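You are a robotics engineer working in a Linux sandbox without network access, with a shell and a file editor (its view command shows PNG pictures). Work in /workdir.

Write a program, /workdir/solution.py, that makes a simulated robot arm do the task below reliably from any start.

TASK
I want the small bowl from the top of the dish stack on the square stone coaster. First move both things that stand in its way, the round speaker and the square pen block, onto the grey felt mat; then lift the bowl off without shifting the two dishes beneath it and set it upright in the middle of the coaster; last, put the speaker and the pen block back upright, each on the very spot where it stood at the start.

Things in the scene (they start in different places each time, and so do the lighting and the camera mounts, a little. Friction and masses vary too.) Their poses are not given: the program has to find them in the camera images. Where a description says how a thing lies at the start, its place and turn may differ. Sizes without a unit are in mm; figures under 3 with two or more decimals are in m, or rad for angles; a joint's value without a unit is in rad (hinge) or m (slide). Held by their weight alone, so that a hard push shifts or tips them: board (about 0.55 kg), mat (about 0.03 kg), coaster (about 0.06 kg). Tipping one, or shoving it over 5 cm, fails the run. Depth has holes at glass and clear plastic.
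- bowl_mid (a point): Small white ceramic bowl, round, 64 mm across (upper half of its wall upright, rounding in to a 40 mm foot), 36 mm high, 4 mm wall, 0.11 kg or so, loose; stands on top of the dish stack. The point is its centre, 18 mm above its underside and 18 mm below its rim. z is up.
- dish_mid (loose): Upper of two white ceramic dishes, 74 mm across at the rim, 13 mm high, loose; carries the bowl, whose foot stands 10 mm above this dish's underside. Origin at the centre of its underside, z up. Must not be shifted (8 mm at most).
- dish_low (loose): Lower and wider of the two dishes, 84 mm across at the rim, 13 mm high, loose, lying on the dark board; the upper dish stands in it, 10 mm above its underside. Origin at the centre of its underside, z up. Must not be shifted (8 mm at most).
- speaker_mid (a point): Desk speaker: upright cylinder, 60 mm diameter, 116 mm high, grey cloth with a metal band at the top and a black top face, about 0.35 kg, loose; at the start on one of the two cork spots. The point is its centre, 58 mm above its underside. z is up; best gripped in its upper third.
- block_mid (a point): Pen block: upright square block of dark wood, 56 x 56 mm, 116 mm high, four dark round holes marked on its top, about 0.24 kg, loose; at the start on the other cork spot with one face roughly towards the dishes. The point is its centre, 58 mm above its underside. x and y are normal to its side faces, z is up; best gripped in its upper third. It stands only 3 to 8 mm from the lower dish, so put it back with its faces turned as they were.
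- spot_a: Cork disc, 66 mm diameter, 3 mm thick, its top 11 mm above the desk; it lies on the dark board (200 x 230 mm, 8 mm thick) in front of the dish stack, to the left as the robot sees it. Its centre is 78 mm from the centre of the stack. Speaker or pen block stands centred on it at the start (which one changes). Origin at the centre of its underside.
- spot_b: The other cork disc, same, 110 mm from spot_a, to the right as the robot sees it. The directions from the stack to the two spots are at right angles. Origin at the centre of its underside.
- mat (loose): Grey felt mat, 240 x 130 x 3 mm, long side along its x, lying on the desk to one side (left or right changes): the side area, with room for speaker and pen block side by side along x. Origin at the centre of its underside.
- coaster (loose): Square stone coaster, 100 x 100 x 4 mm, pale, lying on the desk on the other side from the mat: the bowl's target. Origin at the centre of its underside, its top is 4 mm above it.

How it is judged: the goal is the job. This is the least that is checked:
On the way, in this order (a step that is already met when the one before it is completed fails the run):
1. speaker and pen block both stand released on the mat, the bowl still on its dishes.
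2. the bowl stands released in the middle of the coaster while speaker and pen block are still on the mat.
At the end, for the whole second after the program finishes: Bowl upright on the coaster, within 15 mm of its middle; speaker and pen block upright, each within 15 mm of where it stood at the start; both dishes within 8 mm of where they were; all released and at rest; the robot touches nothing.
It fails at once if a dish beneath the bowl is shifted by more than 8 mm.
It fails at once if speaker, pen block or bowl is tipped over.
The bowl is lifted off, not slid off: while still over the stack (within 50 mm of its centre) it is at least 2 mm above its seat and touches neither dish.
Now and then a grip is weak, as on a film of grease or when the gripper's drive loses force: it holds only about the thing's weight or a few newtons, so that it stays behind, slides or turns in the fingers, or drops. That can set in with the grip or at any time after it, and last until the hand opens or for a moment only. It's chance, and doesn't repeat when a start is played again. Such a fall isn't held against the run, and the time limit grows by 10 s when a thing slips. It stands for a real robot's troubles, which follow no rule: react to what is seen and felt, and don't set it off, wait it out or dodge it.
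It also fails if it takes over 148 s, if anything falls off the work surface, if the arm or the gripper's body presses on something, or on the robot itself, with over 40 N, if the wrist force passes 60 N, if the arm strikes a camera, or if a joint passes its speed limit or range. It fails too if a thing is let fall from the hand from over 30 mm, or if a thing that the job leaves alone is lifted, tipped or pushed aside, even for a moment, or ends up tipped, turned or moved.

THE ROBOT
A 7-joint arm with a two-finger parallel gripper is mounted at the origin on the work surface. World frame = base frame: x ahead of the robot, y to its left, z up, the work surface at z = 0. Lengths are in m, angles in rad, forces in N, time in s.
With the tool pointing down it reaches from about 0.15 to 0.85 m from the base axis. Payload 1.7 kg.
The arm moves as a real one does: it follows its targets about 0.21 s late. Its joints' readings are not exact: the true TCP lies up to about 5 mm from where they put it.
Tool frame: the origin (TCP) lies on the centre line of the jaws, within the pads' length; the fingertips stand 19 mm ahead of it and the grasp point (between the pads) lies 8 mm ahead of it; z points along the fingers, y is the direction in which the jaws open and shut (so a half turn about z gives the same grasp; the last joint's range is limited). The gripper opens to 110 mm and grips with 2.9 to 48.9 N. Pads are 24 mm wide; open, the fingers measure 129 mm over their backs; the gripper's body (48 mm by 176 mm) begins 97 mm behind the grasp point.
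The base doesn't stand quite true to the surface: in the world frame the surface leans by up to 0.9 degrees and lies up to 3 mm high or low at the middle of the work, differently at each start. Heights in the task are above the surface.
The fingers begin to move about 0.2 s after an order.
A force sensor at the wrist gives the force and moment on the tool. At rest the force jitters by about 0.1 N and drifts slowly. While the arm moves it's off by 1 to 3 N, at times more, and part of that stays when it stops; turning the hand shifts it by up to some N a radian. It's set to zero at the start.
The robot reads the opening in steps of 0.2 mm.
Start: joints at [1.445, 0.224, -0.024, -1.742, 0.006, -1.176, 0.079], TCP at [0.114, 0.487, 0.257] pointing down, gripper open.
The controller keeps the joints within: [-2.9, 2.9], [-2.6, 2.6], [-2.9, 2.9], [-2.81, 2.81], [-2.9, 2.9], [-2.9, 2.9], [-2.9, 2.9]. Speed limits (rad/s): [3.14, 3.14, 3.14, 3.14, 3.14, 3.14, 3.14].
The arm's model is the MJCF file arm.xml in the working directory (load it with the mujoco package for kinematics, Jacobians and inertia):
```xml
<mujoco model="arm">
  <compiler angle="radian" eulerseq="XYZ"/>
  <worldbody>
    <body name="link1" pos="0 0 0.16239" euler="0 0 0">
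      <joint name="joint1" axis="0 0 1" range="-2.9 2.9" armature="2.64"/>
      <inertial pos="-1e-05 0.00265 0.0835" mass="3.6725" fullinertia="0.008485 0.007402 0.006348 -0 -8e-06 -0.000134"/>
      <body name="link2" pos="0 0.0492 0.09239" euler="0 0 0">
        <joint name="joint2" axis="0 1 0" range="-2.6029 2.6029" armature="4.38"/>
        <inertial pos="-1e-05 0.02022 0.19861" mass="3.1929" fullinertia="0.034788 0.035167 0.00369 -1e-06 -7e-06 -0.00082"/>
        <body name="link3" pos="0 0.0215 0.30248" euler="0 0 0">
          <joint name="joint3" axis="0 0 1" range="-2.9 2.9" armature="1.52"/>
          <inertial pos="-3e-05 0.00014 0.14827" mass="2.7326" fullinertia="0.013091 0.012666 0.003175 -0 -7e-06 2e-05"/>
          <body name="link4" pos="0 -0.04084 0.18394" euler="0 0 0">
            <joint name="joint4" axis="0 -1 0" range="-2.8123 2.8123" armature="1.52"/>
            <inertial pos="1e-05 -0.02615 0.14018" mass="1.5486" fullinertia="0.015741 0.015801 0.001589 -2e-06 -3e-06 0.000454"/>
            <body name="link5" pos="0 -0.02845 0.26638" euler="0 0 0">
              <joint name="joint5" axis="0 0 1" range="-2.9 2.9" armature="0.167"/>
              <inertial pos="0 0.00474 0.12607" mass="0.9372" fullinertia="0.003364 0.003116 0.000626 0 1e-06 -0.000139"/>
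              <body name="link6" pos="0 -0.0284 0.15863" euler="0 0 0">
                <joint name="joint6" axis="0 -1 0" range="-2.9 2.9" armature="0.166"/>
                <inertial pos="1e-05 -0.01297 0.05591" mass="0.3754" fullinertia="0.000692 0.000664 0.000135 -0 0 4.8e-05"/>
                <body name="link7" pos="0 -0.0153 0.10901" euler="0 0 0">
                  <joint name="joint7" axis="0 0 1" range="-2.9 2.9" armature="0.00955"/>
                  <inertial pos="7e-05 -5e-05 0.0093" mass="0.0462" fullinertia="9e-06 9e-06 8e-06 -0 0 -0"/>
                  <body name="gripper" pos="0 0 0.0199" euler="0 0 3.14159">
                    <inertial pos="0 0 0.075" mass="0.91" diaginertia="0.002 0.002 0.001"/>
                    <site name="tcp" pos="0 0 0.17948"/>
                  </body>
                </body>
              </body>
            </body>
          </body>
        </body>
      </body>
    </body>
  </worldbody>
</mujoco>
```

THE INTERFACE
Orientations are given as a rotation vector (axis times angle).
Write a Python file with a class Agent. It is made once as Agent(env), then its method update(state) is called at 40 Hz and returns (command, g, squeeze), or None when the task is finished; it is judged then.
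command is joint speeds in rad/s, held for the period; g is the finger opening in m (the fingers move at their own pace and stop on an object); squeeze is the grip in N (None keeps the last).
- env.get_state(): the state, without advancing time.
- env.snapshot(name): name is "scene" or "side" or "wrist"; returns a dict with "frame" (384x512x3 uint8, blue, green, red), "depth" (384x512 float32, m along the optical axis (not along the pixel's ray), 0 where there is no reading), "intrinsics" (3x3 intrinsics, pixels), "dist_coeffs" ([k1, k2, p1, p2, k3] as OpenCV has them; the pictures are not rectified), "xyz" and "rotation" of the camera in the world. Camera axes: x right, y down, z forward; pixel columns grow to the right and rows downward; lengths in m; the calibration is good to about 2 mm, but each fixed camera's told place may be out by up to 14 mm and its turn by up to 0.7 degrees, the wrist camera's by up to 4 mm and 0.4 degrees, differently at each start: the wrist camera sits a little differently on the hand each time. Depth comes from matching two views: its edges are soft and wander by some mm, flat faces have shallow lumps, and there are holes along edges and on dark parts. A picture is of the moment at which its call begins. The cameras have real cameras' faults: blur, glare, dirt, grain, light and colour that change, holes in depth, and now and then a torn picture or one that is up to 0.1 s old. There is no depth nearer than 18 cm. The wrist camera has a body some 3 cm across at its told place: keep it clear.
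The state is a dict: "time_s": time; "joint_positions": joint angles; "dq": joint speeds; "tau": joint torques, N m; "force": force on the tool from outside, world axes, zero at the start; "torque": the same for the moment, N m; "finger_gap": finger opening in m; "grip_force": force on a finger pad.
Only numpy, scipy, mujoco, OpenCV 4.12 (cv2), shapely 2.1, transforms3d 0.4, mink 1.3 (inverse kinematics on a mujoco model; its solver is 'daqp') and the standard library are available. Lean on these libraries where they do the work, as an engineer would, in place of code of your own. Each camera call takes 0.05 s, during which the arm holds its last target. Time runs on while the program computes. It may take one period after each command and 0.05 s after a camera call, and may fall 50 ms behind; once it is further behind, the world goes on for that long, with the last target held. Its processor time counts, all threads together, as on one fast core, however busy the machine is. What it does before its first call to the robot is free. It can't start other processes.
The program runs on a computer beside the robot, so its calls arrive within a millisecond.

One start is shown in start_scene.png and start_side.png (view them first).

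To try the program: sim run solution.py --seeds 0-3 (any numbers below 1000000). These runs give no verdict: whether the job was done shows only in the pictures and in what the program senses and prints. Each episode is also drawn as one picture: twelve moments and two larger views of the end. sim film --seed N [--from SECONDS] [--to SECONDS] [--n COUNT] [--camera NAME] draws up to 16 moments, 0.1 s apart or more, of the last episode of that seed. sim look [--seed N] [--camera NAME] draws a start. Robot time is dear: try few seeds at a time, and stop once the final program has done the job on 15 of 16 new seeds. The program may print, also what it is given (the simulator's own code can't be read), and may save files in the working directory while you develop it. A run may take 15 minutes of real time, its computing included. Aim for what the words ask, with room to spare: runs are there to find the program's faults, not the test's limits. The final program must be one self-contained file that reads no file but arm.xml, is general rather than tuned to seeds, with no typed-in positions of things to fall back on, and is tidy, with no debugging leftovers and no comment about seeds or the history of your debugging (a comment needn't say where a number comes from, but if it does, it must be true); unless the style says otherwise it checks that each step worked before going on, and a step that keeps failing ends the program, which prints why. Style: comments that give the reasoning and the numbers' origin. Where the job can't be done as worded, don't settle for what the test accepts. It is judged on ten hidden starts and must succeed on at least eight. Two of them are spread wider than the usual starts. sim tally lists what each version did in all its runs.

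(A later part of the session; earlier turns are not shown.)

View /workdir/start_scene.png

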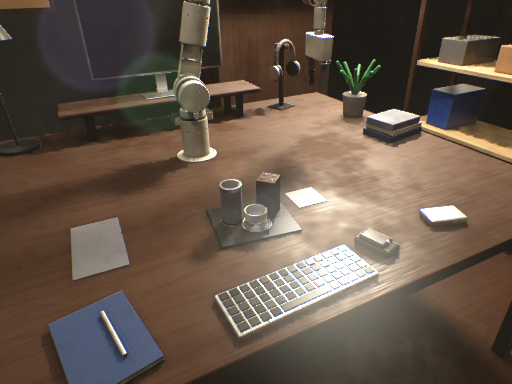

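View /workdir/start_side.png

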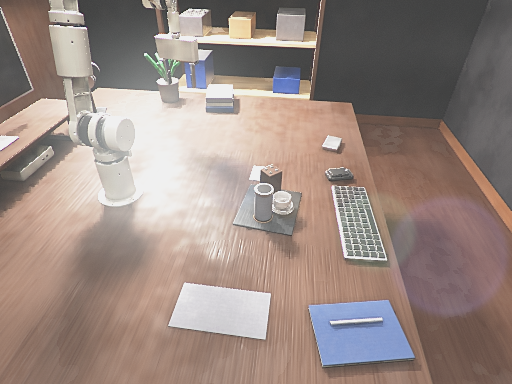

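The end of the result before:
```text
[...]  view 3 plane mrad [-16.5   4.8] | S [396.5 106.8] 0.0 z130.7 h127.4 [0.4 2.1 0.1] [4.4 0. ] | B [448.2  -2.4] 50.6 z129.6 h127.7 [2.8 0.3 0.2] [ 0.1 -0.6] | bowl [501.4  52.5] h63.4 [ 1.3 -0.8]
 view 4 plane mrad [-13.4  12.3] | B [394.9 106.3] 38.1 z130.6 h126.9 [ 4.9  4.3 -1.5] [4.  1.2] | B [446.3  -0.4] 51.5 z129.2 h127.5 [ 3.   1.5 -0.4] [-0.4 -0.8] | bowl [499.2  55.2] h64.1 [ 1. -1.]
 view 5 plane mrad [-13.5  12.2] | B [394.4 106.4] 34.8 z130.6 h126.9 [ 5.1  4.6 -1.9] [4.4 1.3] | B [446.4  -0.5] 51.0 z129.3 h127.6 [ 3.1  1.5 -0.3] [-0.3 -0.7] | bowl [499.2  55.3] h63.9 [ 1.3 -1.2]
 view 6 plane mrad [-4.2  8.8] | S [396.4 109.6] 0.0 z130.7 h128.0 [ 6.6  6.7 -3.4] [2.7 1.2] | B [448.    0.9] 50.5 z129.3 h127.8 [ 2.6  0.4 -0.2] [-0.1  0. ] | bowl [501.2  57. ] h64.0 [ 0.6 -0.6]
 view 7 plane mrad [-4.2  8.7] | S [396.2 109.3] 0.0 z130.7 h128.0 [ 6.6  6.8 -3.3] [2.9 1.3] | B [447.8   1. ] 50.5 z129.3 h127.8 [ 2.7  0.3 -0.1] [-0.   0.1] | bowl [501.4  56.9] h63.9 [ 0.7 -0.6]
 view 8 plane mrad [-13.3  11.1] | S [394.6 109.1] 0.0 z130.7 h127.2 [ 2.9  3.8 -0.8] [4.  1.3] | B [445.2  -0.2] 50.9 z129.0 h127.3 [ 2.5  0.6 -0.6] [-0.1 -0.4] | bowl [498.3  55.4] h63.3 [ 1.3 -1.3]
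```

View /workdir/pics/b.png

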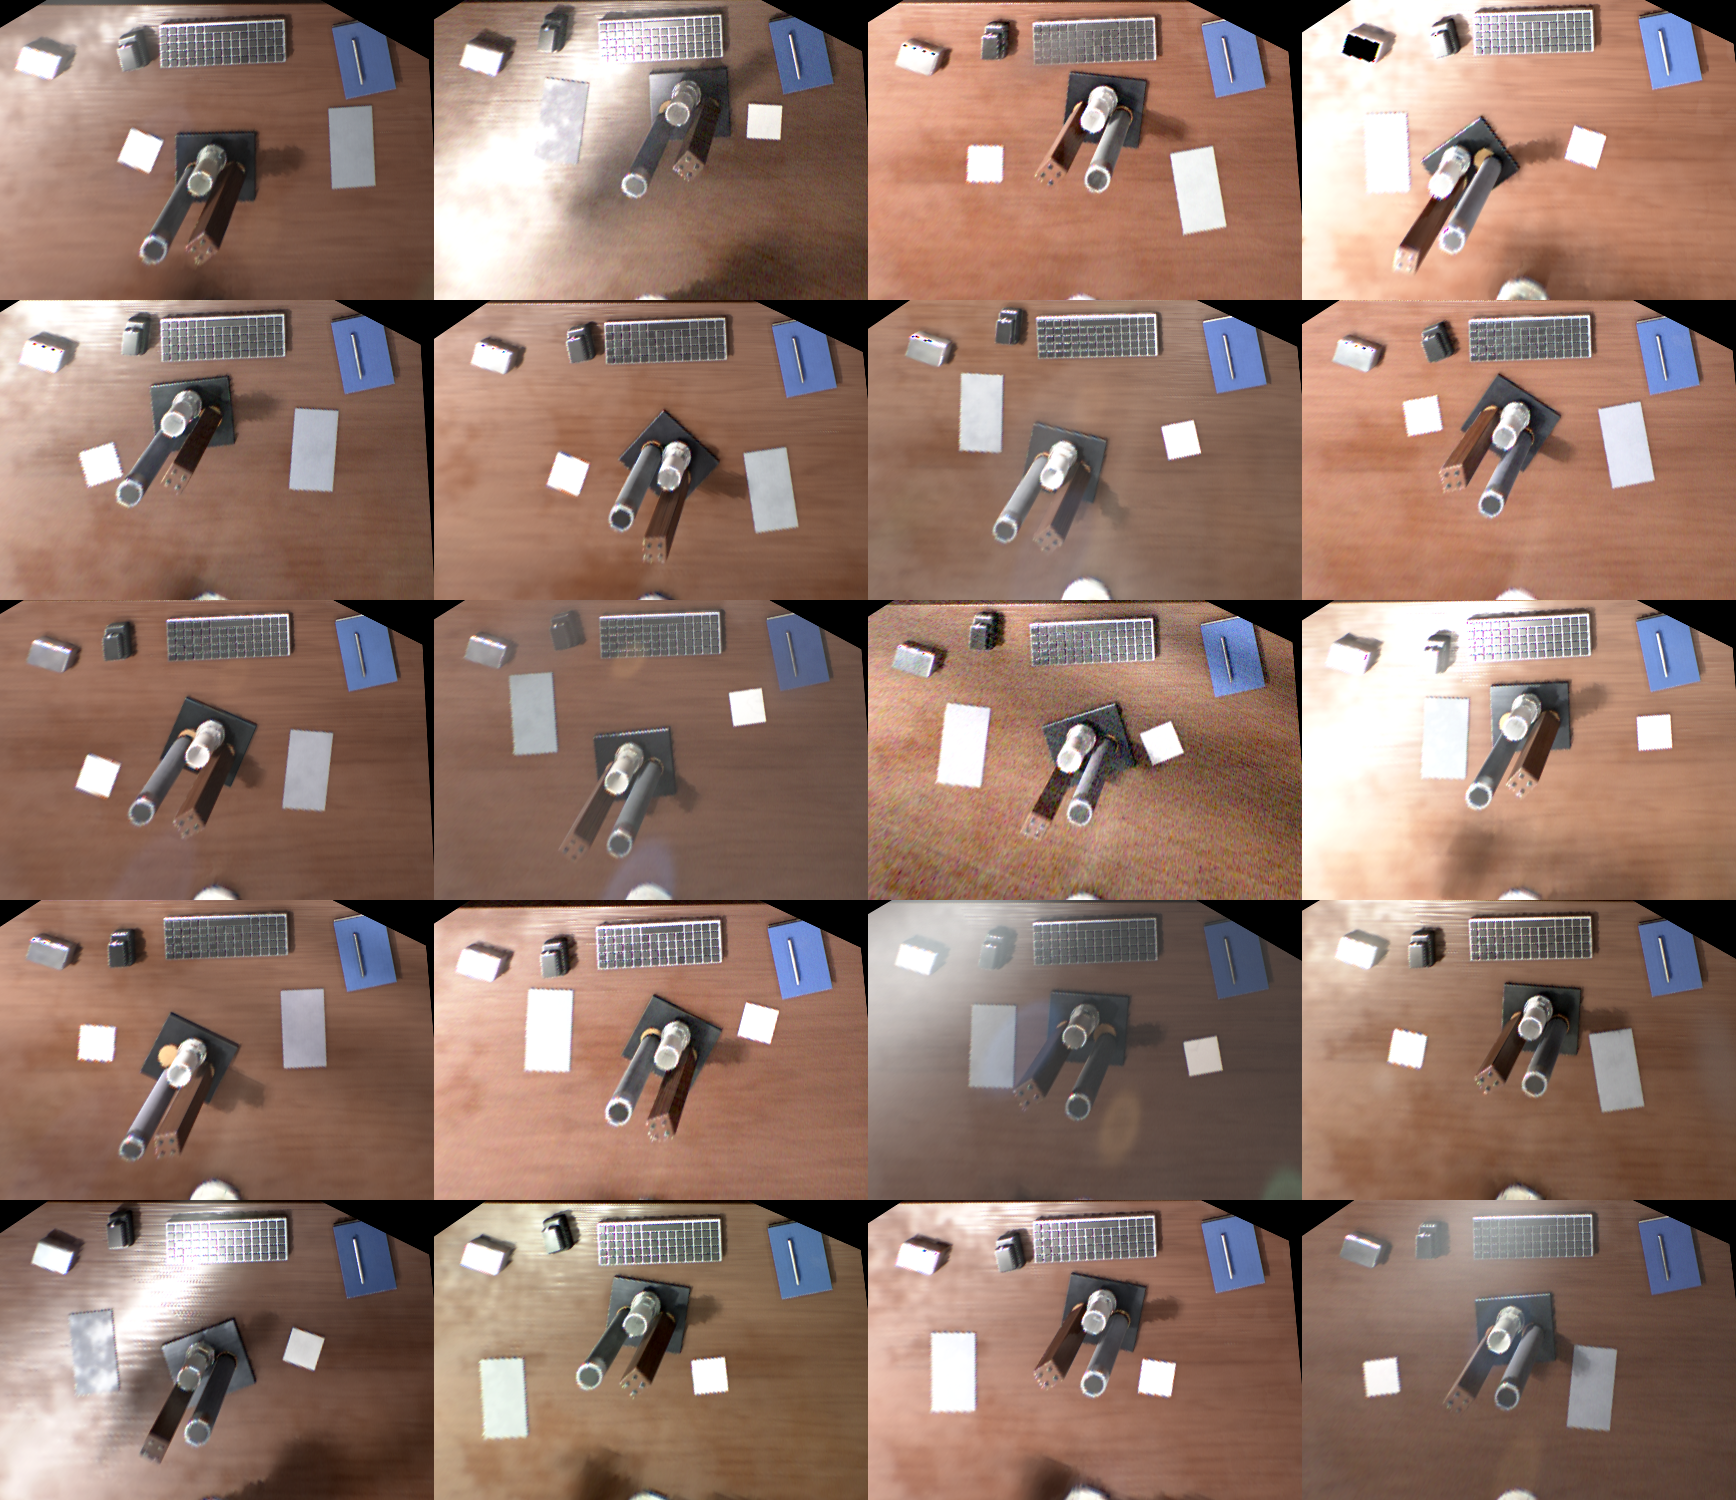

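```bash
cd /workdir; cat > solution.py <<'E'
"""Clear speaker and pen block onto the mat, move the bowl to the coaster, put both back.

The fixed cameras only say roughly where to look. Everything that is gripped or stood on is
measured with the wrist camera, which shares the arm's joint errors, so that these cancel.
Things are carried low and gripped deep: one that slips lands upright, still between the fingers,
and is picked up again.

The job is written as nested generators that yield one joint-speed command per period.
Lengths are in m, angles in rad, forces in N.
"""
from collections import deque
from dataclasses import dataclass, replace

import cv2
import mink
import mujoco
import numpy as np
import shapely
from scipy import ndimage
from scipy.optimize import least_squares
from scipy.sparse.csgraph import dijkstra
from scipy.spatial.transform import Rotation

# ---- From the task's description of robot and scene ----
DT = 0.025
GRASP_AHEAD = 0.008          # grasp point ahead of the TCP
MAX_GAP = 0.110
TALL_TOP = 0.127             # board 8 + cork 3 + thing 116 mm
STACK_RADIUS = 0.042         # the lower dish
BOWL_SEAT = 0.028            # board 8 + 10 + 10 mm
MAT = (0.240, 0.130, 0.003)
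COASTER = (0.100, 0.100, 0.004)

# ---- Choices ----
JOINT_SPEED = 2.3            # about three quarters of the limit
HOVER = 0.175                # fingertips 37 mm over the tall things, their tops beyond the
                             # wrist camera's 18 cm blind range
SURVEY = 0.27                # high enough to see the whole board or mat ahead of the fingers
CARRY = 0.020                # underside above the desk: 9 mm over the cork discs
FINGER_ROOM = 0.013          # each side of a thing, several times the error of a look
SLOT = 0.058                 # from the mat's middle: the block's corners stay 22 mm inside it
ATTEMPTS = 5


class Failure(Exception):
    """A step that cannot be made to work; ends the program."""


def unit(v):
    return np.asarray(v, float) / np.linalg.norm(v)


def heading(angle):
    return np.array([np.cos(angle), np.sin(angle)])


def bearing(v):
    return np.arctan2(v[1], v[0])


def wrap(angle, period):
    return (angle + period / 2) % period - period / 2


def distance(a, b):
    """Distance in plan."""
    return np.hypot(a[0] - b[0], a[1] - b[1])


@dataclass
class Place:
    """How a thing stands: the centre of its underside, its upward axis and its turn."""
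    base: np.ndarray
    axis: np.ndarray
    yaw: float = 0.0


@dataclass
class Thing:
    name: str
    width: float
    height: float
    weight: float
    square: bool
    grip_depth: float        # grasp point below the top
    squeeze: float
    place: Place = None

    def middle(self, place=None):
        place = place or self.place
        return place.base + place.axis * self.height / 2

    def footprint(self):
        centre, half = self.middle()[:2], self.width / 2
        if not self.square:
            return shapely.Point(centre).buffer(half, quad_segs=4)
        corners = self.place.yaw + np.pi / 4 + np.arange(4) * np.pi / 2
        return shapely.Polygon(centre + np.sqrt(2) * half * heading(corners).T)

    def grasp(self, place, yaw):
        """Hand pose that holds the thing at a place, the fingers along the thing's axis."""
        point = place.base + place.axis * (self.height - self.grip_depth)
        return np.r_[point, yaw, place.axis[:2] / place.axis[2]]


# ---------------------------------------------------------------------------------------------
# Seeing
# ---------------------------------------------------------------------------------------------

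@dataclass
class Plane:
    """z = a x + b y + c."""
    abc: np.ndarray

    @classmethod
    def through(cls, points):
        rows = np.c_[points[:, :2], np.ones(len(points))]
        return cls(np.linalg.lstsq(rows, points[:, 2], rcond=None)[0])

    @property
    def normal(self):
        return unit([-self.abc[0], -self.abc[1], 1])

    def z(self, xy):
        return xy[..., :2] @ self.abc[:2] + self.abc[2]

    def height(self, points):
        return points[..., 2] - self.z(points)

    def point(self, xy, height=0.0):
        return np.r_[xy[:2], self.z(xy) + height]


class View:
    """One snapshot. `mount` is a correction (turn, shift) of the told pose, in camera axes."""

    def __init__(self, shot, mount=(np.eye(3), np.zeros(3))):
        self.frame, self.depth = shot["frame"], shot["depth"]
        self.K, self.dist = np.asarray(shot["intrinsics"]), np.asarray(shot["dist_coeffs"])
        told = Rotation.from_rotvec(shot["rotation"]).as_matrix()
        self.R, self.xyz = told @ mount[0], shot["xyz"] + told @ mount[1]

    def cloud(self):
        v, u = np.nonzero(self.depth > 0)
        if len(u) == 0:
            return np.empty((0, 3))
        rays = cv2.undistortPoints(np.c_[u, v].astype(np.float32)[:, None], self.K, self.dist)
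        return (np.c_[rays[:, 0], np.ones(len(u))] * self.depth[v, u, None]) @ self.R.T + self.xyz

    def pixels(self, points):
        local = ((points - self.xyz) @ self.R).reshape(-1, 3)
        uv = cv2.projectPoints(local, np.zeros(3), np.zeros(3), self.K, self.dist)[0]
        return uv.reshape(*points.shape[:-1], 2).astype(np.float32)


def fit_desk(cloud, noise):
    """The desk is most of what is seen within reach: fit it in an ever thinner band."""
    points = cloud[::7]
    reach = np.hypot(points[:, 0], points[:, 1])
    points = points[(reach > 0.15) & (reach < 0.85) & (points[:, 0] > 0.05)
                    & (abs(points[:, 2]) < 0.05)]
    if len(points) < 500:
        return None
    desk = Plane(np.array([0, 0, np.median(points[:, 2])]))
    for band in np.geomspace(0.02, noise, 10):
        # Lopsided, because board and mat lie on the desk and would draw the fit upwards.
        height = desk.height(points)
        desk = Plane.through(points[(height < band) & (height > -2 * band)])
    return desk


def clusters(points, cell, bridge, least):
    """Split points into groups that hang together in plan, dropping stray ones."""
    if len(points) < least:
        return []
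    index = tuple(((points[:, :2] - points[:, :2].min(0)) / cell).astype(int).T)
    count = np.zeros([i.max() + 1 for i in index], int)
    np.add.at(count, index, 1)
    filled = count >= 2
    labels, n = ndimage.label(ndimage.binary_dilation(filled, iterations=bridge), np.ones((3, 3)))
    label = (labels * filled)[index]
    return [points[label == i] for i in range(1, n + 1) if np.sum(label == i) >= least]


def find_tall_pair(cloud, desk):
    """Rough midpoint of speaker and block in a fixed camera's view, or None."""
    height, reach = desk.height(cloud), np.hypot(cloud[:, 0], cloud[:, 1])
    points = cloud[(height > 0.085) & (height < 0.3) & (reach > 0.18) & (reach < 0.85)
                   & (cloud[:, 0] > 0.1)]
    groups = [g for g in clusters(points, 0.01, 5, 100)
              if abs(np.percentile(desk.height(g), 95) - TALL_TOP) < 0.015]
    if not groups:
        return None
    return np.percentile(max(groups, key=len)[:, :2], [3, 97], axis=0).mean(0)


def find_sheet(view, desk, size, centre, half, cell, angles):
    """Best (score, centre, angle) of a flat rectangle of known size, within `half` of `centre`.

    Exposure and glare change too much for fixed colours. Instead the picture is laid flat on the
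    desk and each pose is scored by the contrast across the eight half-sides. Their geometric mean
    is high only if the outline is there all round.
    """
    n = int(half / cell)
    ticks = np.arange(-n, n + 1) * cell
    xy = np.stack(np.meshgrid(ticks, ticks), -1) + centre
    points = np.dstack([xy, desk.z(xy) + size[2]])
    uv = view.pixels(points)
    colour = np.log(cv2.remap(view.frame, uv, None, cv2.INTER_LINEAR,
                              borderMode=cv2.BORDER_REPLICATE).astype(np.float32) + 20)
    depth = cv2.remap(view.depth, uv, None, cv2.INTER_NEAREST)
    rise = (view.xyz[2] - points[..., 2]) * (1 - depth / ((points - view.xyz) @ view.R[:, 2]))
    raised = (depth > 0) & (rise > 0.008)
    # Blue against red tells grey from wood even where the two are equally bright.
    layers = np.dstack([colour.mean(2), 3 * (colour[..., 0] - colour[..., 2]), raised])
    layers = layers.astype(np.float32)
    a, b = (round(side / 2 / cell) for side in size[:2])
    best = (0.0, centre, 0.0)
    for angle in angles:
        turned = cv2.warpAffine(layers, cv2.getRotationMatrix2D((n, n), np.degrees(angle), 1),
                                layers.shape[:2], borderMode=cv2.BORDER_REPLICATE)
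        total = 0
        for axis, across, along in ((1, a, b), (0, b, a)):
            strip = cv2.blur(turned[..., :2], (3, along) if axis else (along, 3))
            step = np.roll(strip, 2, axis) - np.roll(strip, -2, axis)
            contrast = np.log(np.hypot(step[..., 0], step[..., 1]) + 0.02)
            for side in (-across, across):
                for part in (-(along // 2), along // 2):
                    total = total + np.roll(contrast, (side, part), (axis, 1 - axis))
        # Keyboard, notebook and the like have outlines too, but stand proud of the desk.
        score = np.exp(total / 8) * (cv2.blur(turned[..., 2], (2 * a, 2 * b)) < 0.25)
        row, column = np.unravel_index(score.argmax(), score.shape)
        if score[row, column] > best[0]:
            offset = (column - n) * heading(angle) + (row - n) * heading(angle + np.pi / 2)
            best = (score[row, column], centre + offset * cell, angle)
    return best


def fit_top(points, thing, desk):
    """Fit the thing's outline to the top of a group of points; returns (misfit, Place)."""
    face = points[points[:, 2] > np.percentile(points[:, 2], 85) - 0.005]
    # A thing with one edge on a cork disc or the board leans, so follow its top's own plane.
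    for band in (0.004, 0.003, 0.0025):
        top = Plane.through(face)
        face = points[abs(top.height(points)) < band]
    # The convex hull is blind to holes in the depth.
    hull = shapely.multipoints(face[:, :2]).convex_hull
    if hull.area < 0.4 * thing.width ** 2:
        return np.inf, None
    edge = shapely.get_coordinates(
        hull.exterior.interpolate(np.linspace(0, 1, 90, endpoint=False), normalized=True))

    def misfit(x):
        d = edge - x[:2]
        if thing.square:
            reach = np.maximum(abs(d @ heading(x[2])), abs(d @ heading(x[2] + np.pi / 2)))
        else:
            reach = np.hypot(*d.T)
        return reach - thing.width / 2

    turn = np.radians(cv2.minAreaRect((edge * 1000).astype(np.float32))[2])
    fit = least_squares(misfit, np.r_[edge.mean(0), turn], loss="soft_l1", f_scale=0.001,
                        x_scale=[1, 1, 30])
    centre = fit.x[:2]
    # Soft edges tilt the plane of a flat top; the bowl has nothing but its rim to go by.
    inner = face[distance(face.T, centre) < 0.35 * thing.width]
    if len(inner) > len(face) / 4:
        top = Plane.through(inner)
    # A lean under 2 degrees is within the scatter of the fit: take the thing to stand flat.
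    leans = top.normal @ desk.normal < np.cos(np.radians(2))
    axis = top.normal if leans else desk.normal
    return abs(fit.fun).mean(), Place(top.point(centre) - axis * thing.height, axis, fit.x[2])


def find_thing(cloud, desk, thing, near, radius, others=()):
    """(misfit, Place) of the best match to a standing thing near a point."""
    points = cloud[distance(cloud.T, near) < radius]
    # It stands on the desk or on something no higher than the bowl's seat.
    spare = desk.height(points) - thing.height
    points = points[(spare > -0.010) & (spare < BOWL_SEAT + 0.008) & (spare + thing.height < 0.15)]
    for other in others:
        points = points[~shapely.contains_xy(other.footprint().buffer(0.006), *points[:, :2].T)]
    fits = [fit_top(group, thing, desk) for group in clusters(points, 0.003, 1, 150)]
    return min(fits, key=lambda fit: fit[0], default=(np.inf, None))


class GripWatch:
    """Tracks the top of the held thing in the wrist picture, where it should stay put.

    The top is too near for depth, but 1 mm of slip moves it by about one pixel.
    """
    REACH = 24

    def __init__(self, view, thing):
        top = thing.place.base + thing.place.axis * thing.height
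        ring = heading(np.linspace(0, 2 * np.pi, 24)).T * thing.width / 2
        outline = view.pixels(top + np.c_[ring, np.zeros(len(ring))]).astype(np.int32)
        mask = cv2.fillConvexPoly(np.zeros(view.depth.shape, np.uint8), outline, 1)
        self.box = x, y, w, h = cv2.boundingRect(mask)
        self.mask = mask[y:y + h, x:x + w].astype(np.float32)
        self.template = self.detail(view)[y:y + h, x:x + w]

    @staticmethod
    def detail(view):
        """Band-passed brightness: free of grain, shadows and changes of exposure."""
        grey = np.log(view.frame.mean(2, dtype=np.float32) + 20)
        return cv2.GaussianBlur(grey, (0, 0), 1.2) - cv2.GaussianBlur(grey, (0, 0), 4)

    def shift(self, view):
        """(pixels moved, quality of the match)."""
        x, y, w, h = self.box
        window = np.pad(self.detail(view), self.REACH)[y:y + h + 2 * self.REACH,
                                                       x:x + w + 2 * self.REACH]
        match = cv2.matchTemplate(window, self.template, cv2.TM_CCORR_NORMED, mask=self.mask)
        _, quality, _, (u, v) = cv2.minMaxLoc(np.nan_to_num(match, posinf=0, neginf=0))
        return np.hypot(u - self.REACH, v - self.REACH), quality


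# ---------------------------------------------------------------------------------------------
# Moving
# ---------------------------------------------------------------------------------------------

def route(start, goal, blocked):
    """Shortest way in plan around a blocked area; an end inside it takes the nearest way out."""
    def outside(xy):
        point = shapely.Point(xy)
        if not blocked.contains(point):
            return xy
        return shapely.get_coordinates(shapely.shortest_line(blocked.boundary, point))[0]

    nodes = np.vstack([outside(start), outside(goal), shapely.get_coordinates(blocked)])
    i, j = np.triu_indices(len(nodes), 1)
    lines = shapely.linestrings(np.stack([nodes[i], nodes[j]], 1))
    lengths = np.zeros((len(nodes), len(nodes)))
    free = ~shapely.intersects(blocked.buffer(-0.0005), lines)
    lengths[i, j] = (shapely.length(lines) + 1e-6) * free
    _, following = dijkstra(lengths, directed=False, indices=1, return_predecessors=True)
    if following[0] < 0:
        raise Failure("there is no free way to carry the thing")
    way = [0]
    while way[-1] != 1:
        way.append(following[way[-1]])
    return shapely.LineString([start, *nodes[way], goal])


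class Arm:
    """Cartesian motion. A pose is [grasp point x y z, yaw of the tool's x, lean dx/dz dy/dz]."""

    def __init__(self):
        model = mujoco.MjModel.from_xml_path("arm.xml")
        self.target, self.measured = mink.Configuration(model), mink.Configuration(model)
        self.reach = mink.FrameTask("tcp", "site", position_cost=1.0, orientation_cost=0.3)
        # The spare joint is used to keep the elbow in the upright plane.
        self.elbow = mink.PostureTask(model, cost=[0, 0, 0.02, 0, 0, 0, 0])
        self.elbow.set_target(np.zeros(7))
        self.limits = [mink.ConfigurationLimit(model)]
        self.state = self.pose = None
        self.forces = deque(maxlen=8)
        self.gap, self.squeeze = MAX_GAP, 10.0

    def sense(self, state):
        self.state = state
        self.forces.append(state["force"])
        if self.pose is None:
            self.target.update(state["joint_positions"])
            self.pose = self.actual()

    def force(self, periods=8):
        return np.mean(list(self.forces)[-periods:], axis=0)

    def actual(self):
        """The pose by the joint readings."""
        self.measured.update(self.state["joint_positions"])
        tool = self.measured.get_transform_frame_to_world("tcp", "site").as_matrix()
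        yaw = bearing(tool[:2, 0])
        if self.pose is not None:
            yaw = self.pose[3] + wrap(yaw - self.pose[3], 2 * np.pi)
        return np.r_[tool[:3, 3] + GRASP_AHEAD * tool[:3, 2], yaw, tool[:2, 2] / tool[2, 2]]

    def step(self, pose):
        """Joint speeds that bring the arm's target to the pose within one period."""
        z = -unit([*pose[4:], 1])
        y = unit(np.cross(z, [*heading(pose[3]), 0]))
        self.reach.set_target(mink.SE3.from_rotation_and_translation(
            mink.SO3.from_matrix(np.c_[np.cross(y, z), y, z]), pose[:3] - GRASP_AHEAD * z))
        speeds = mink.solve_ik(self.target, [self.reach, self.elbow], DT, "daqp", damping=1e-6,
                               limits=self.limits)
        speeds /= max(1, abs(speeds).max() / JOINT_SPEED)
        self.target.integrate_inplace(speeds, DT)
        self.pose = pose
        return speeds

    def wait(self, seconds):
        for _ in range(round(seconds / DT)):
            yield self.step(self.pose)

    def settle(self):
        """Wait out the arm's lag, until it has stopped near its target."""
        for _ in range(round(1.0 / DT)):
            yield self.step(self.pose)
            if (abs(self.state["dq"]).max() < 0.008
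                    and abs(self.state["joint_positions"] - self.target.q).max() < 0.004):
                return

    def follow(self, poses, speed, stop=None, ramp=0.4):
        """Pass through the poses. If `stop()` comes true, halt there and return False."""
        poses = np.array([self.pose, *poses])
        legs = np.diff(poses, axis=0)
        seconds = np.max([np.linalg.norm(legs[:, :3], axis=1) / speed, abs(legs[:, 3]) / 1.8,
                          np.linalg.norm(legs[:, 4:], axis=1) / 0.3], axis=0)
        knots = np.r_[0, np.cumsum(seconds + 1e-6)]
        times = np.arange(-ramp / 2, knots[-1] + ramp / 2 + DT, DT)
        path = np.column_stack([np.interp(times, knots, column) for column in poses.T])
        # Averaging over the ramp time gives gentle starts, stops and corners.
        window = np.hanning(2 * round(ramp / 2 / DT) + 1)
        for pose in ndimage.convolve1d(path, window / window.sum(), axis=0, mode="nearest"):
            yield self.step(pose)
            if stop and stop():
                # The target runs 0.21 s ahead of the arm: call it back to where the arm is.
                for pose in np.linspace(self.pose, self.actual(), 4)[1:]:
                    yield self.step(pose)
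                return False
        return True

    def grip(self, thing):
        """Close slowly and lightly, so as to centre the thing without a knock, then squeeze."""
        self.squeeze = 8.0
        for self.gap in np.arange(self.gap, thing.width - 0.012, -0.06 * DT):
            yield self.step(self.pose)
        self.gap = 0.0
        yield from self.wait(0.15)
        self.squeeze = thing.squeeze
        yield from self.wait(0.4)

    def release(self, thing):
        opening = min(MAX_GAP, thing.width + 2 * FINGER_ROOM)
        for self.gap in np.linspace(self.state["finger_gap"], opening, 12):
            yield self.step(self.pose)
        yield from self.wait(0.3)


# ---------------------------------------------------------------------------------------------
# The job
# ---------------------------------------------------------------------------------------------

class Agent:
    def __init__(self, env):
        self.env, self.arm = env, Arm()
        # The tall things are gripped low in their upper third: after a fall from carrying height
        # their tops are still between the pads. On the bowl the pads cover the upright part of
        # the wall and the fingertips stay 10 mm above the upper dish.
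        self.speaker = Thing("speaker", 0.060, 0.116, 3.4, False, 0.033, 35.0)
        self.block = Thing("pen block", 0.056, 0.116, 2.4, True, 0.033, 35.0)
        self.bowl = Thing("bowl", 0.064, 0.036, 1.1, False, 0.012, 20.0)
        self.mount = (np.eye(3), np.zeros(3))
        self.desk = self.stack = None
        self.job = self.run()

    def update(self, state):
        self.arm.sense(state)
        try:
            speeds = next(self.job, None)
        except Failure as failure:
            self.say(f"giving up: {failure}")
            return None
        return None if speeds is None else (speeds, self.arm.gap, self.arm.squeeze)

    def say(self, text):
        print(f"{self.arm.state['time_s']:6.1f} s  {text}")

    def run(self):
        pair, mat_guesses, coaster_guesses = yield from self.overview()
        yield from self.survey(pair)
        mat = yield from self.measure_sheet("mat", MAT, mat_guesses)

        # The thing nearer the mat goes first and takes the slot further from the robot. That
        # leaves the way round the front of the stack free for the second, out and back.
        tall = sorted((self.speaker, self.block), key=lambda t: distance(t.place.base, mat.base))
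        along = np.r_[heading(mat.yaw), 0]
        along = SLOT * unit(along - mat.axis * (along @ mat.axis)) * np.sign(along @ mat.base)
        homes = []
        for thing, slot in zip(tall, (mat.base + along, mat.base - along)):
            yield from self.look(thing)
            homes.append(thing.place)
            yield from self.transfer(thing, Place(slot, mat.axis, thing.place.yaw), 0.012)

        coaster = yield from self.measure_sheet("coaster", COASTER, coaster_guesses)
        yield from self.look(self.bowl)
        yield from self.transfer(self.bowl, coaster, 0.006)

        for thing, home in zip(tall[::-1], homes[::-1]):
            yield from self.look(thing)
            yield from self.transfer(thing, home, 0.006)
        self.say("done")

    # ---- Looking ----

    def wrist(self):
        return View(self.env.snapshot("wrist"), self.mount)

    def others(self, thing):
        return [t for t in (self.speaker, self.block, self.bowl) if t is not thing and t.place]

    def hover(self, target, yaw, height, ahead):
        """Go up clear of everything, then to where the target lies `ahead` along the tool's x."""
        arm = self.arm
        goal = np.r_[self.desk.point(target[:2] - ahead * heading(yaw), height), yaw, 0, 0]
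        rise = self.desk.z(arm.pose) + HOVER - 0.01 - arm.pose[2]
        if rise > 0.005:
            up = np.r_[arm.pose[4:], 1, 0, 0, 0]
            yield from arm.follow([arm.pose + rise * up], 0.2, ramp=0.3)
        arm.gap = MAX_GAP
        yield from arm.follow([goal], 0.4, ramp=0.6)
        yield from arm.settle()

    def overview(self):
        """Rough places of the tall pair, the mat and the coaster, from the fixed cameras."""
        for _ in range(ATTEMPTS):
            pairs, mats, coasters = [], [], []
            for name in ("scene", "side"):
                view = View(self.env.snapshot(name))
                cloud = view.cloud()
                desk = fit_desk(cloud, 0.003)
                pair = desk and find_tall_pair(cloud, desk)
                if pair is None:
                    continue
                pairs.append(pair)
                for found, size, period in ((mats, MAT, np.pi), (coasters, COASTER, np.pi / 2)):
                    found.append(find_sheet(view, desk, size, pair, 0.62, 0.005,
                                            np.arange(0, period, np.radians(6))))
            if pairs:
                # Until the wrist camera has seen it, the desk is taken to be where it should be.
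                self.desk = Plane(np.zeros(3))
                return np.mean(pairs, axis=0), *(sorted(found, key=lambda f: -f[0])
                                                 for found in (mats, coasters))
            yield from self.arm.wait(0.2)
        raise Failure("the fixed cameras do not show speaker and pen block")

    def find_all(self, view, near):
        """The desk and the three things' places in a survey view, or None."""
        cloud = view.cloud()
        desk = fit_desk(cloud, 0.001)
        found = []
        for thing in (self.block, self.speaker, self.bowl):
            if desk is None:
                return None
            misfit, place = find_thing(cloud, desk, thing, near, 0.17, found)
            if misfit > 0.002:
                return None
            found.append(replace(thing, place=place))
        return desk, found

    def survey(self, pair):
        """Find the three things, and how the wrist camera really sits on the hand.

        A mounting error turns with the hand. In two views half a turn apart it shows with
        opposite signs: their mean is the truth and half their difference is the error.
        """
        shots = []
        centre = pair + 0.01 * unit(pair)
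        for turn in (np.pi / 2, -np.pi / 2):
            for attempt in range(ATTEMPTS):
                # Another standpoint moves glare and depth holes elsewhere.
                yield from self.hover(centre, bearing(pair) + turn, SURVEY + 0.015 * attempt, 0.075)
                shot = self.env.snapshot("wrist")
                if self.find_all(View(shot), pair):
                    shots.append(shot)
                    break
            else:
                raise Failure("the wrist camera does not show speaker, pen block and bowl")
        views = [View(shot) for shot in shots]
        (desk_a, things_a), (desk_b, things_b) = (self.find_all(view, pair) for view in views)
        self.desk = Plane((desk_a.abc + desk_b.abc) / 2)
        tilt = np.cross(desk_a.normal, self.desk.normal)
        shifts = []
        for thing, a, b in zip((self.block, self.speaker, self.bowl), things_a, things_b):
            top_a, top_b = (t.place.base + t.place.axis * t.height for t in (a, b))
            top_a = top_a + np.cross(tilt, top_a - views[0].xyz)
            top_b = top_b - np.cross(tilt, top_b - views[1].xyz)
            shifts.append((top_b - top_a) / 2)
            thing.place = replace(a.place, base=(a.place.base + b.place.base) / 2)
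        to_camera = views[0].R.T
        self.mount = (Rotation.from_rotvec(to_camera @ tilt).as_matrix(),
                      to_camera @ np.median(shifts, axis=0))
        self.stack = self.bowl.place.base[:2]
        self.say(f"wrist camera off by {1000 * np.linalg.norm(self.mount[1]):.1f} mm and "
                 f"{np.degrees(np.linalg.norm(tilt)):.2f} deg")

    def measure_sheet(self, name, size, guesses):
        """The Place in the middle of the top of mat or coaster."""
        for _, centre, angle in guesses * 2:
            # The long side lies across the picture, where the field of view is widest.
            yaw = bearing(centre) + wrap(angle + np.pi / 2 - bearing(centre),
                                         np.pi / 2 if size[0] == size[1] else np.pi)
            yield from self.hover(centre, yaw, HOVER + 0.03, 0.06)
            view = self.wrist()
            desk = fit_desk(view.cloud(), 0.001)
            if desk is None:
                continue
            score, centre, angle = find_sheet(view, desk, size, centre, size[0] / 2 + 0.07, 0.0015,
                                              angle + np.radians(np.arange(-8, 9, 2)))
            if score > 0.15:
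                self.say(f"{name} at {centre.round(3)}, contrast {score:.2f}")
                return Place(desk.point(centre, size[2]), self.desk.normal, angle)
        raise Failure(f"the {name} is not to be found")

    def look(self, thing):
        """Measure a thing from just above where it is thought to be."""
        near = thing.middle()
        yaw = self.arm.pose[3]
        if distance(near, self.arm.pose) > 0.06:
            yaw = bearing(near)
        for attempt in range(ATTEMPTS):
            yield from self.hover(near, yaw, HOVER + 0.015 * attempt, 0.04 + 0.01 * attempt)
            places = []
            for _ in range(3):
                misfit, place = find_thing(self.wrist().cloud(), self.desk, thing, near,
                                           0.07 + 0.02 * attempt, self.others(thing))
                if misfit < 0.0018:
                    places.append(place)
                yield from self.arm.wait(DT)
            if len(places) >= 2:
                # The median of three outvotes a torn picture. Of the block's four faces, the one
                # tracked is the one turned most nearly as before.
                turn = np.median([wrap(p.yaw - thing.place.yaw, np.pi / 2) for p in places])
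                thing.place = Place(np.median([p.base for p in places], axis=0),
                                    unit(np.median([p.axis for p in places], axis=0)),
                                    thing.place.yaw + turn * thing.square)
                return
        raise Failure(f"the {thing.name} is not standing where it should be")

    # ---- Handling ----

    def transfer(self, thing, goal, tolerance):
        """Move a freshly measured thing until it is seen standing at the goal."""
        for _ in range(ATTEMPTS):
            yaw = self.grip_yaw(thing, goal)
            if (yield from self.approach(thing, yaw)):
                yield from self.handle(thing, goal, yaw)
                yield from self.arm.release(thing)
            yield from self.look(thing)
            error = distance(thing.middle(), thing.middle(goal))
            turn = abs(thing.place.yaw - goal.yaw) * thing.square
            lean = np.linalg.norm(np.cross(thing.place.axis, self.desk.normal))
            self.say(f"{thing.name} stands {1000 * error:.1f} mm and {np.degrees(turn):.1f} deg "
                     f"from its goal, leaning {np.degrees(lean):.1f} deg")
            if error < tolerance and turn < np.radians(6) and lean < np.radians(7):
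                return
        raise Failure(f"the {thing.name} could not be brought to its goal")

    def grip_yaw(self, thing, goal):
        """A turn of the hand that leaves the fingers room at both ends of the move.

        Of those, the one with the jaws most nearly along the way: a slipping thing then has a
        finger ahead of it and one behind, and cannot topple out.
        """
        step = np.pi / 2 if thing.square else np.pi / 12
        outward = bearing(thing.place.base)
        yaws = outward + wrap(thing.place.yaw + np.arange(0, np.pi - 0.01, step) - outward, np.pi)
        neighbours = shapely.union_all([t.footprint() for t in self.others(thing)])
        way = bearing(goal.base - thing.place.base)

        def merit(yaw):
            room = 0.015
            for place in (thing.place, goal):
                # A finger is 24 mm wide and about 10 mm thick.
                arm = heading(yaw + (place.yaw - thing.place.yaw) * thing.square + np.pi / 2)
                arm = arm * (thing.width / 2 + FINGER_ROOM + 0.005)
                centre = thing.middle(place)[:2]
                fingers = shapely.MultiPoint([centre + arm, centre - arm])
                room = min(room, fingers.distance(neighbours) - 0.013)
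            return room + 0.003 * abs(np.sin(yaw - way))

        return max(yaws, key=merit)

    def approach(self, thing, yaw):
        """Bring the open fingers down around the thing; False if they meet something."""
        arm = self.arm
        grasp = thing.grasp(thing.place, yaw)
        up = np.r_[grasp[4:], 1, 0, 0, 0]
        arm.gap = thing.width + 2 * FINGER_ROOM
        yield from arm.follow([grasp + (self.desk.z(grasp) + HOVER - 0.01 - grasp[2]) * up], 0.25)
        yield from arm.wait(0.1)
        # 6 N is clear of the sensor's error in motion.
        rest = arm.force()[2]
        clear = yield from arm.follow([grasp + 0.05 * up, grasp + 0.03 * up, grasp], 0.08,
                                      lambda: arm.force(2)[2] > rest + 6)
        yield from arm.settle()
        if not clear:
            self.say(f"the fingers met something on the way to the {thing.name}")
        return clear

    def carry_height(self, thing, xy):
        """Height of the underside; the bowl stays 12 mm over its seat until clear of the dishes."""
        if thing is not self.bowl:
            return CARRY
        clear = STACK_RADIUS + thing.width / 2 + 0.008
        return np.interp(distance(xy, self.stack), [clear, clear + 0.04],
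                         [BOWL_SEAT + 0.012, CARRY])

    def carry_poses(self, thing, goal, yaw, goal_yaw):
        """Hand poses along a low way around the other things, from over the thing to the goal."""
        obstacles = [t.footprint() for t in self.others(thing)]
        walls = []
        if thing is not self.bowl:
            obstacles.append(shapely.Point(self.stack).buffer(STACK_RADIUS, quad_segs=4))
            # Behind the stack lies the desk's clutter, so that side is closed.
            walls = [shapely.LineString([self.stack, 3 * self.stack]).buffer(0.005, quad_segs=1)]
        # The thing and the fingers on it reach 45 mm from its axis; 15 mm more is for cut corners.
        blocked = shapely.union_all([o.buffer(0.06, quad_segs=3) for o in obstacles] + walls)
        way = route(thing.middle()[:2], thing.middle(goal)[:2], blocked.simplify(0.001))
        points = shapely.get_coordinates(way.segmentize(0.01))
        shares = shapely.line_locate_point(way, shapely.points(points), normalized=True)
        # A turn is made in the middle of the way, where there is room for it.
        yaws = np.interp(np.nan_to_num(shares), [0.25, 0.75], [yaw, goal_yaw])
        return [thing.grasp(Place(self.desk.point(xy, self.carry_height(thing, xy)),
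                                  self.desk.normal), turn) for xy, turn in zip(points, yaws)]

    def handle(self, thing, goal, yaw):
        """Grip, lift, carry and lower. However it ends, the thing is left resting on something."""
        arm = self.arm
        yield from arm.wait(0.15)
        unloaded = arm.force()[2]
        yield from arm.grip(thing)
        held_gap = arm.state["finger_gap"]
        if abs(held_gap - thing.width) > 0.005:
            self.say(f"the fingers closed to {1000 * held_gap:.0f} mm, not on the {thing.name}")
            return
        watch = GripWatch(self.wrist(), thing)
        goal_yaw = yaw + (goal.yaw - thing.place.yaw) * thing.square
        poses = self.carry_poses(thing, goal, yaw, goal_yaw)
        ticks = [0]

        def slipping():
            ticks[0] += 1
            if ticks[0] % 6 == 0:
                self.trace(thing.name, *watch.shift(self.wrist()))
            return abs(arm.state["finger_gap"] - held_gap) > 0.003

        yield from arm.follow([poses[0]], 0.04, slipping, ramp=0.3)
        yield from arm.settle()
        yield from arm.wait(0.15)
        load = unloaded - arm.force()[2]
        self.say(f"{thing.name} lifted: gap {1000 * held_gap:.1f} mm, load {load:.2f} N")
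        if load > 0.5 * thing.weight:
            if (yield from arm.follow(poses, 0.15, slipping)):
                yield from arm.settle()
                yield from self.lower(thing, thing.grasp(goal, goal_yaw))
                thing.place = goal
                return
        self.say("slip")
        thing.place = replace(thing.place, base=self.desk.point(arm.pose))

    def trace(self, *args):
        pass

    def lower(self, thing, seat):
        """Lower towards the hand pose `seat` until the thing's weight is felt to be taken."""
        arm = self.arm
        yield from arm.wait(0.15)
        rest = arm.force()[2]
        up = np.array([0, 0, 1, 0, 0, 0])

        def touching():
            return arm.force(2)[2] > rest + 0.5 * thing.weight + 1.0

        # The arm runs on for 0.21 s after a touch: 1.3 mm at the final speed.
        if (yield from arm.follow([seat + 0.003 * up], 0.025, touching, ramp=0.2)):
            yield from arm.follow([seat - 0.006 * up], 0.006, touching, ramp=0.1)
        self.say(f"touch at {1000 * (arm.pose[2] - seat[2]):.1f} mm")
        yield from arm.wait(0.15)
E
cat > dev/hook.py <<'E'

import pickle, time, os
_A=Agent
class _Env:
    def __init__(s,env,ag): s.env=env; s.ag=ag
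    def snapshot(s,n):
        x=s.env.snapshot(n); s.ag.shots.append((s.ag.arm.state['time_s'],n,x)); return x
class Agent(_A):
    def __init__(s,env):
        s.shots=[];s.log=[];s.tr=[];s.msgs=[]; super().__init__(_Env(env,s))
    def trace(s,*a): s.tr.append((s.arm.state['time_s'],*a))
    def say(s,t): s.msgs.append((s.arm.state['time_s'],t)); super().say(t)
    def dump(s):
        f='data/r_%d.pkl'%int(time.time()*1000); print(f)
        pickle.dump(dict(shots=s.shots,log=s.log,tr=s.tr,msgs=s.msgs,mount=s.mount,desk=s.desk.abc),open(f,'wb'))
    def update(s,st):
        try: r=super().update(st)
        except BaseException: s.dump(); raise
        s.log.append((st,s.arm.pose.copy(),s.arm.gap,s.arm.squeeze))
        if r is None: s.dump()
        return r
E
cat > dev/run.sh <<'E'
cd /workdir; cat solution.py dev/hook.py > dev/dev_run.py; sim run dev/dev_run.py --seeds $1
E
cat > dev/t_coarse.py <<'E'
import sys; sys.path.insert(0,'.')
from solution import *
import glob,pickle,time
np.set_printoptions(precision=3,suppress=True)
for f in sorted(glob.glob('data/p0*')):
    d=pickle.load(open(f,'rb')); o=[];t=time.time()
    for n in('scene','side'):
        v=View(d[n]);P=v.cloud();c=fit_desk(P,.003);p=find_tall_pair(P,c)
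        o.append((p,[find_sheet(v,c,s,p,.62,.005,np.arange(0,per,np.radians(6))) for s,per in((MAT,np.pi),(COASTER,np.pi/2))]))
    print(o[0][0],'%.3f'%distance(o[0][0],o[1][0]),*['| %s %.2f %.2f d=%.3f'%(o[0][1][k][1],o[0][1][k][0],o[1][1][k][0],distance(o[0][1][k][1],o[1][1][k][1])) for k in(0,1)],'%.2fs'%(time.time()-t))
E
python dev/t_coarse.py
```

```text
[ 0.614 -0.033] 0.012 | [ 0.483 -0.231] 1.53 0.81 d=0.019 | [0.564 0.394] 1.42 0.50 d=0.493 1.05s
[ 0.543 -0.074] 0.010 | [ 0.542 -0.365] 1.15 0.99 d=0.004 | [0.518 0.256] 0.84 1.35 d=0.002 0.87s
[ 0.57  -0.103] 0.009 | [0.496 0.225] 1.31 0.51 d=1.053 | [ 0.515 -0.395] 1.61 1.12 d=0.009 0.77s
[0.434 0.048] 0.009 | [ 0.479 -0.284] 1.44 0.80 d=0.003 | [ 0.999 -0.287] 0.98 0.98 d=0.907 0.71s
[ 0.56  -0.072] 0.014 | [ 0.435 -0.387] 1.39 0.88 d=0.006 | [0.458 0.226] 1.19 0.73 d=0.004 0.87s
[0.472 0.055] 0.016 | [1.168 0.364] 1.59 0.94 d=0.926 | [1.128 0.422] 1.79 0.66 d=0.539 0.83s
[ 0.463 -0.015] 0.012 | [ 0.513 -0.405] 1.57 1.03 d=0.008 | [0.517 0.215] 1.13 0.48 d=0.819 0.91s
[ 0.632 -0.123] 0.010 | [1.016 0.522] 0.77 1.08 d=0.479 | [ 0.592 -0.338] 1.40 1.10 d=0.012 0.83s
[ 0.625 -0.061] 0.007 | [ 0.382 -0.338] 1.60 1.03 d=0.003 | [0.465 0.294] 1.51 0.99 d=0.009 0.88s
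[0.432 0.132] 0.020 | [1.089 0.502] 0.88 0.41 d=0.023 | [ 0.5   -0.195] 1.44 0.89 d=1.023 0.72s
[0.613 0.054] 0.021 | [ 0.507 -0.292] 1.48 0.45 d=0.010 | [0.476 0.33 ] 0.93 0.41 d=0.018 0.81s
[ 0.477 -0.055] 0.008 | [ 0.388 -0.356] 1.49 0.90 d=0.010 | [0.43  0.245] 1.42 0.74 d=0.020 1.00s
[0.448 0.066] 0.024 | [0.598 0.326] 1.35 0.94 d=0.019 | [ 0.522 -0.286] 1.23 1.10 d=0.010 0.95s
[0.587 0.027] 0.016 | [ 0.512 -0.321] 1.63 1.08 d=0.006 | [0.603 0.286] 1.47 0.50 d=0.350 0.87s
[0.516 0.026] 0.013 | [ 0.425 -0.266] 1.51 1.19 d=0.005 | [0.428 0.354] 1.35 0.87 d=0.007 0.99s
[0.454 0.04 ] 0.024 | [0.607 0.358] 1.12 1.19 d=0.019 | [ 0.625 -0.289] 1.25 1.22 d=0.018 0.81s
[ 0.52  -0.028] 0.014 | [1.221 0.333] 1.34 0.74 d=0.695 | [1.153 0.448] 1.60 0.81 d=0.931 0.89s
[ 0.595 -0.053] 0.022 | [1.203 0.38 ] 0.61 0.67 d=0.692 | [ 0.55  -0.403] 1.44 0.87 d=0.012 0.90s
[0.443 0.075] 0.021 | [ 0.558 -0.26 ] 1.48 0.82 d=0.009 | [0.523 0.358] 1.41 0.64 d=0.018 0.92s
[ 0.526 -0.07 ] 0.011 | [0.571 0.295] 1.07 0.60 d=0.022 | [ 0.586 -0.318] 1.43 0.76 d=0.020 0.91s
[ 0.576 -0.024] 0.013 | [0.526 0.261] 0.48 0.62 d=0.004 | [ 0.503 -0.351] 0.92 0.74 d=0.694 0.92s
[ 0.595 -0.068] 0.009 | [ 0.443 -0.294] 1.51 0.73 d=0.005 | [0.501 0.335] 1.27 0.50 d=0.461 0.93s
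[0.47  0.009] 0.012 | [ 1.014 -0.214] 0.84 1.16 d=0.769 | [ 0.509 -0.256] 1.48 0.96 d=0.014 1.01s
[ 0.613 -0.   ] 0.025 | [0.358 0.44 ] 1.04 0.60 d=0.799 | [ 0.43  -0.175] 1.59 0.50 d=0.792 0.83s
[ 0.609 -0.052] 0.024 | [0.429 0.398] 1.03 0.58 d=0.013 | [ 0.406 -0.212] 1.47 0.75 d=0.015 0.84s
[0.554 0.004] 0.003 | [ 0.38  -0.219] 1.25 1.32 d=0.017 | [0.41  0.422] 1.03 1.29 d=0.014 1.05s
```

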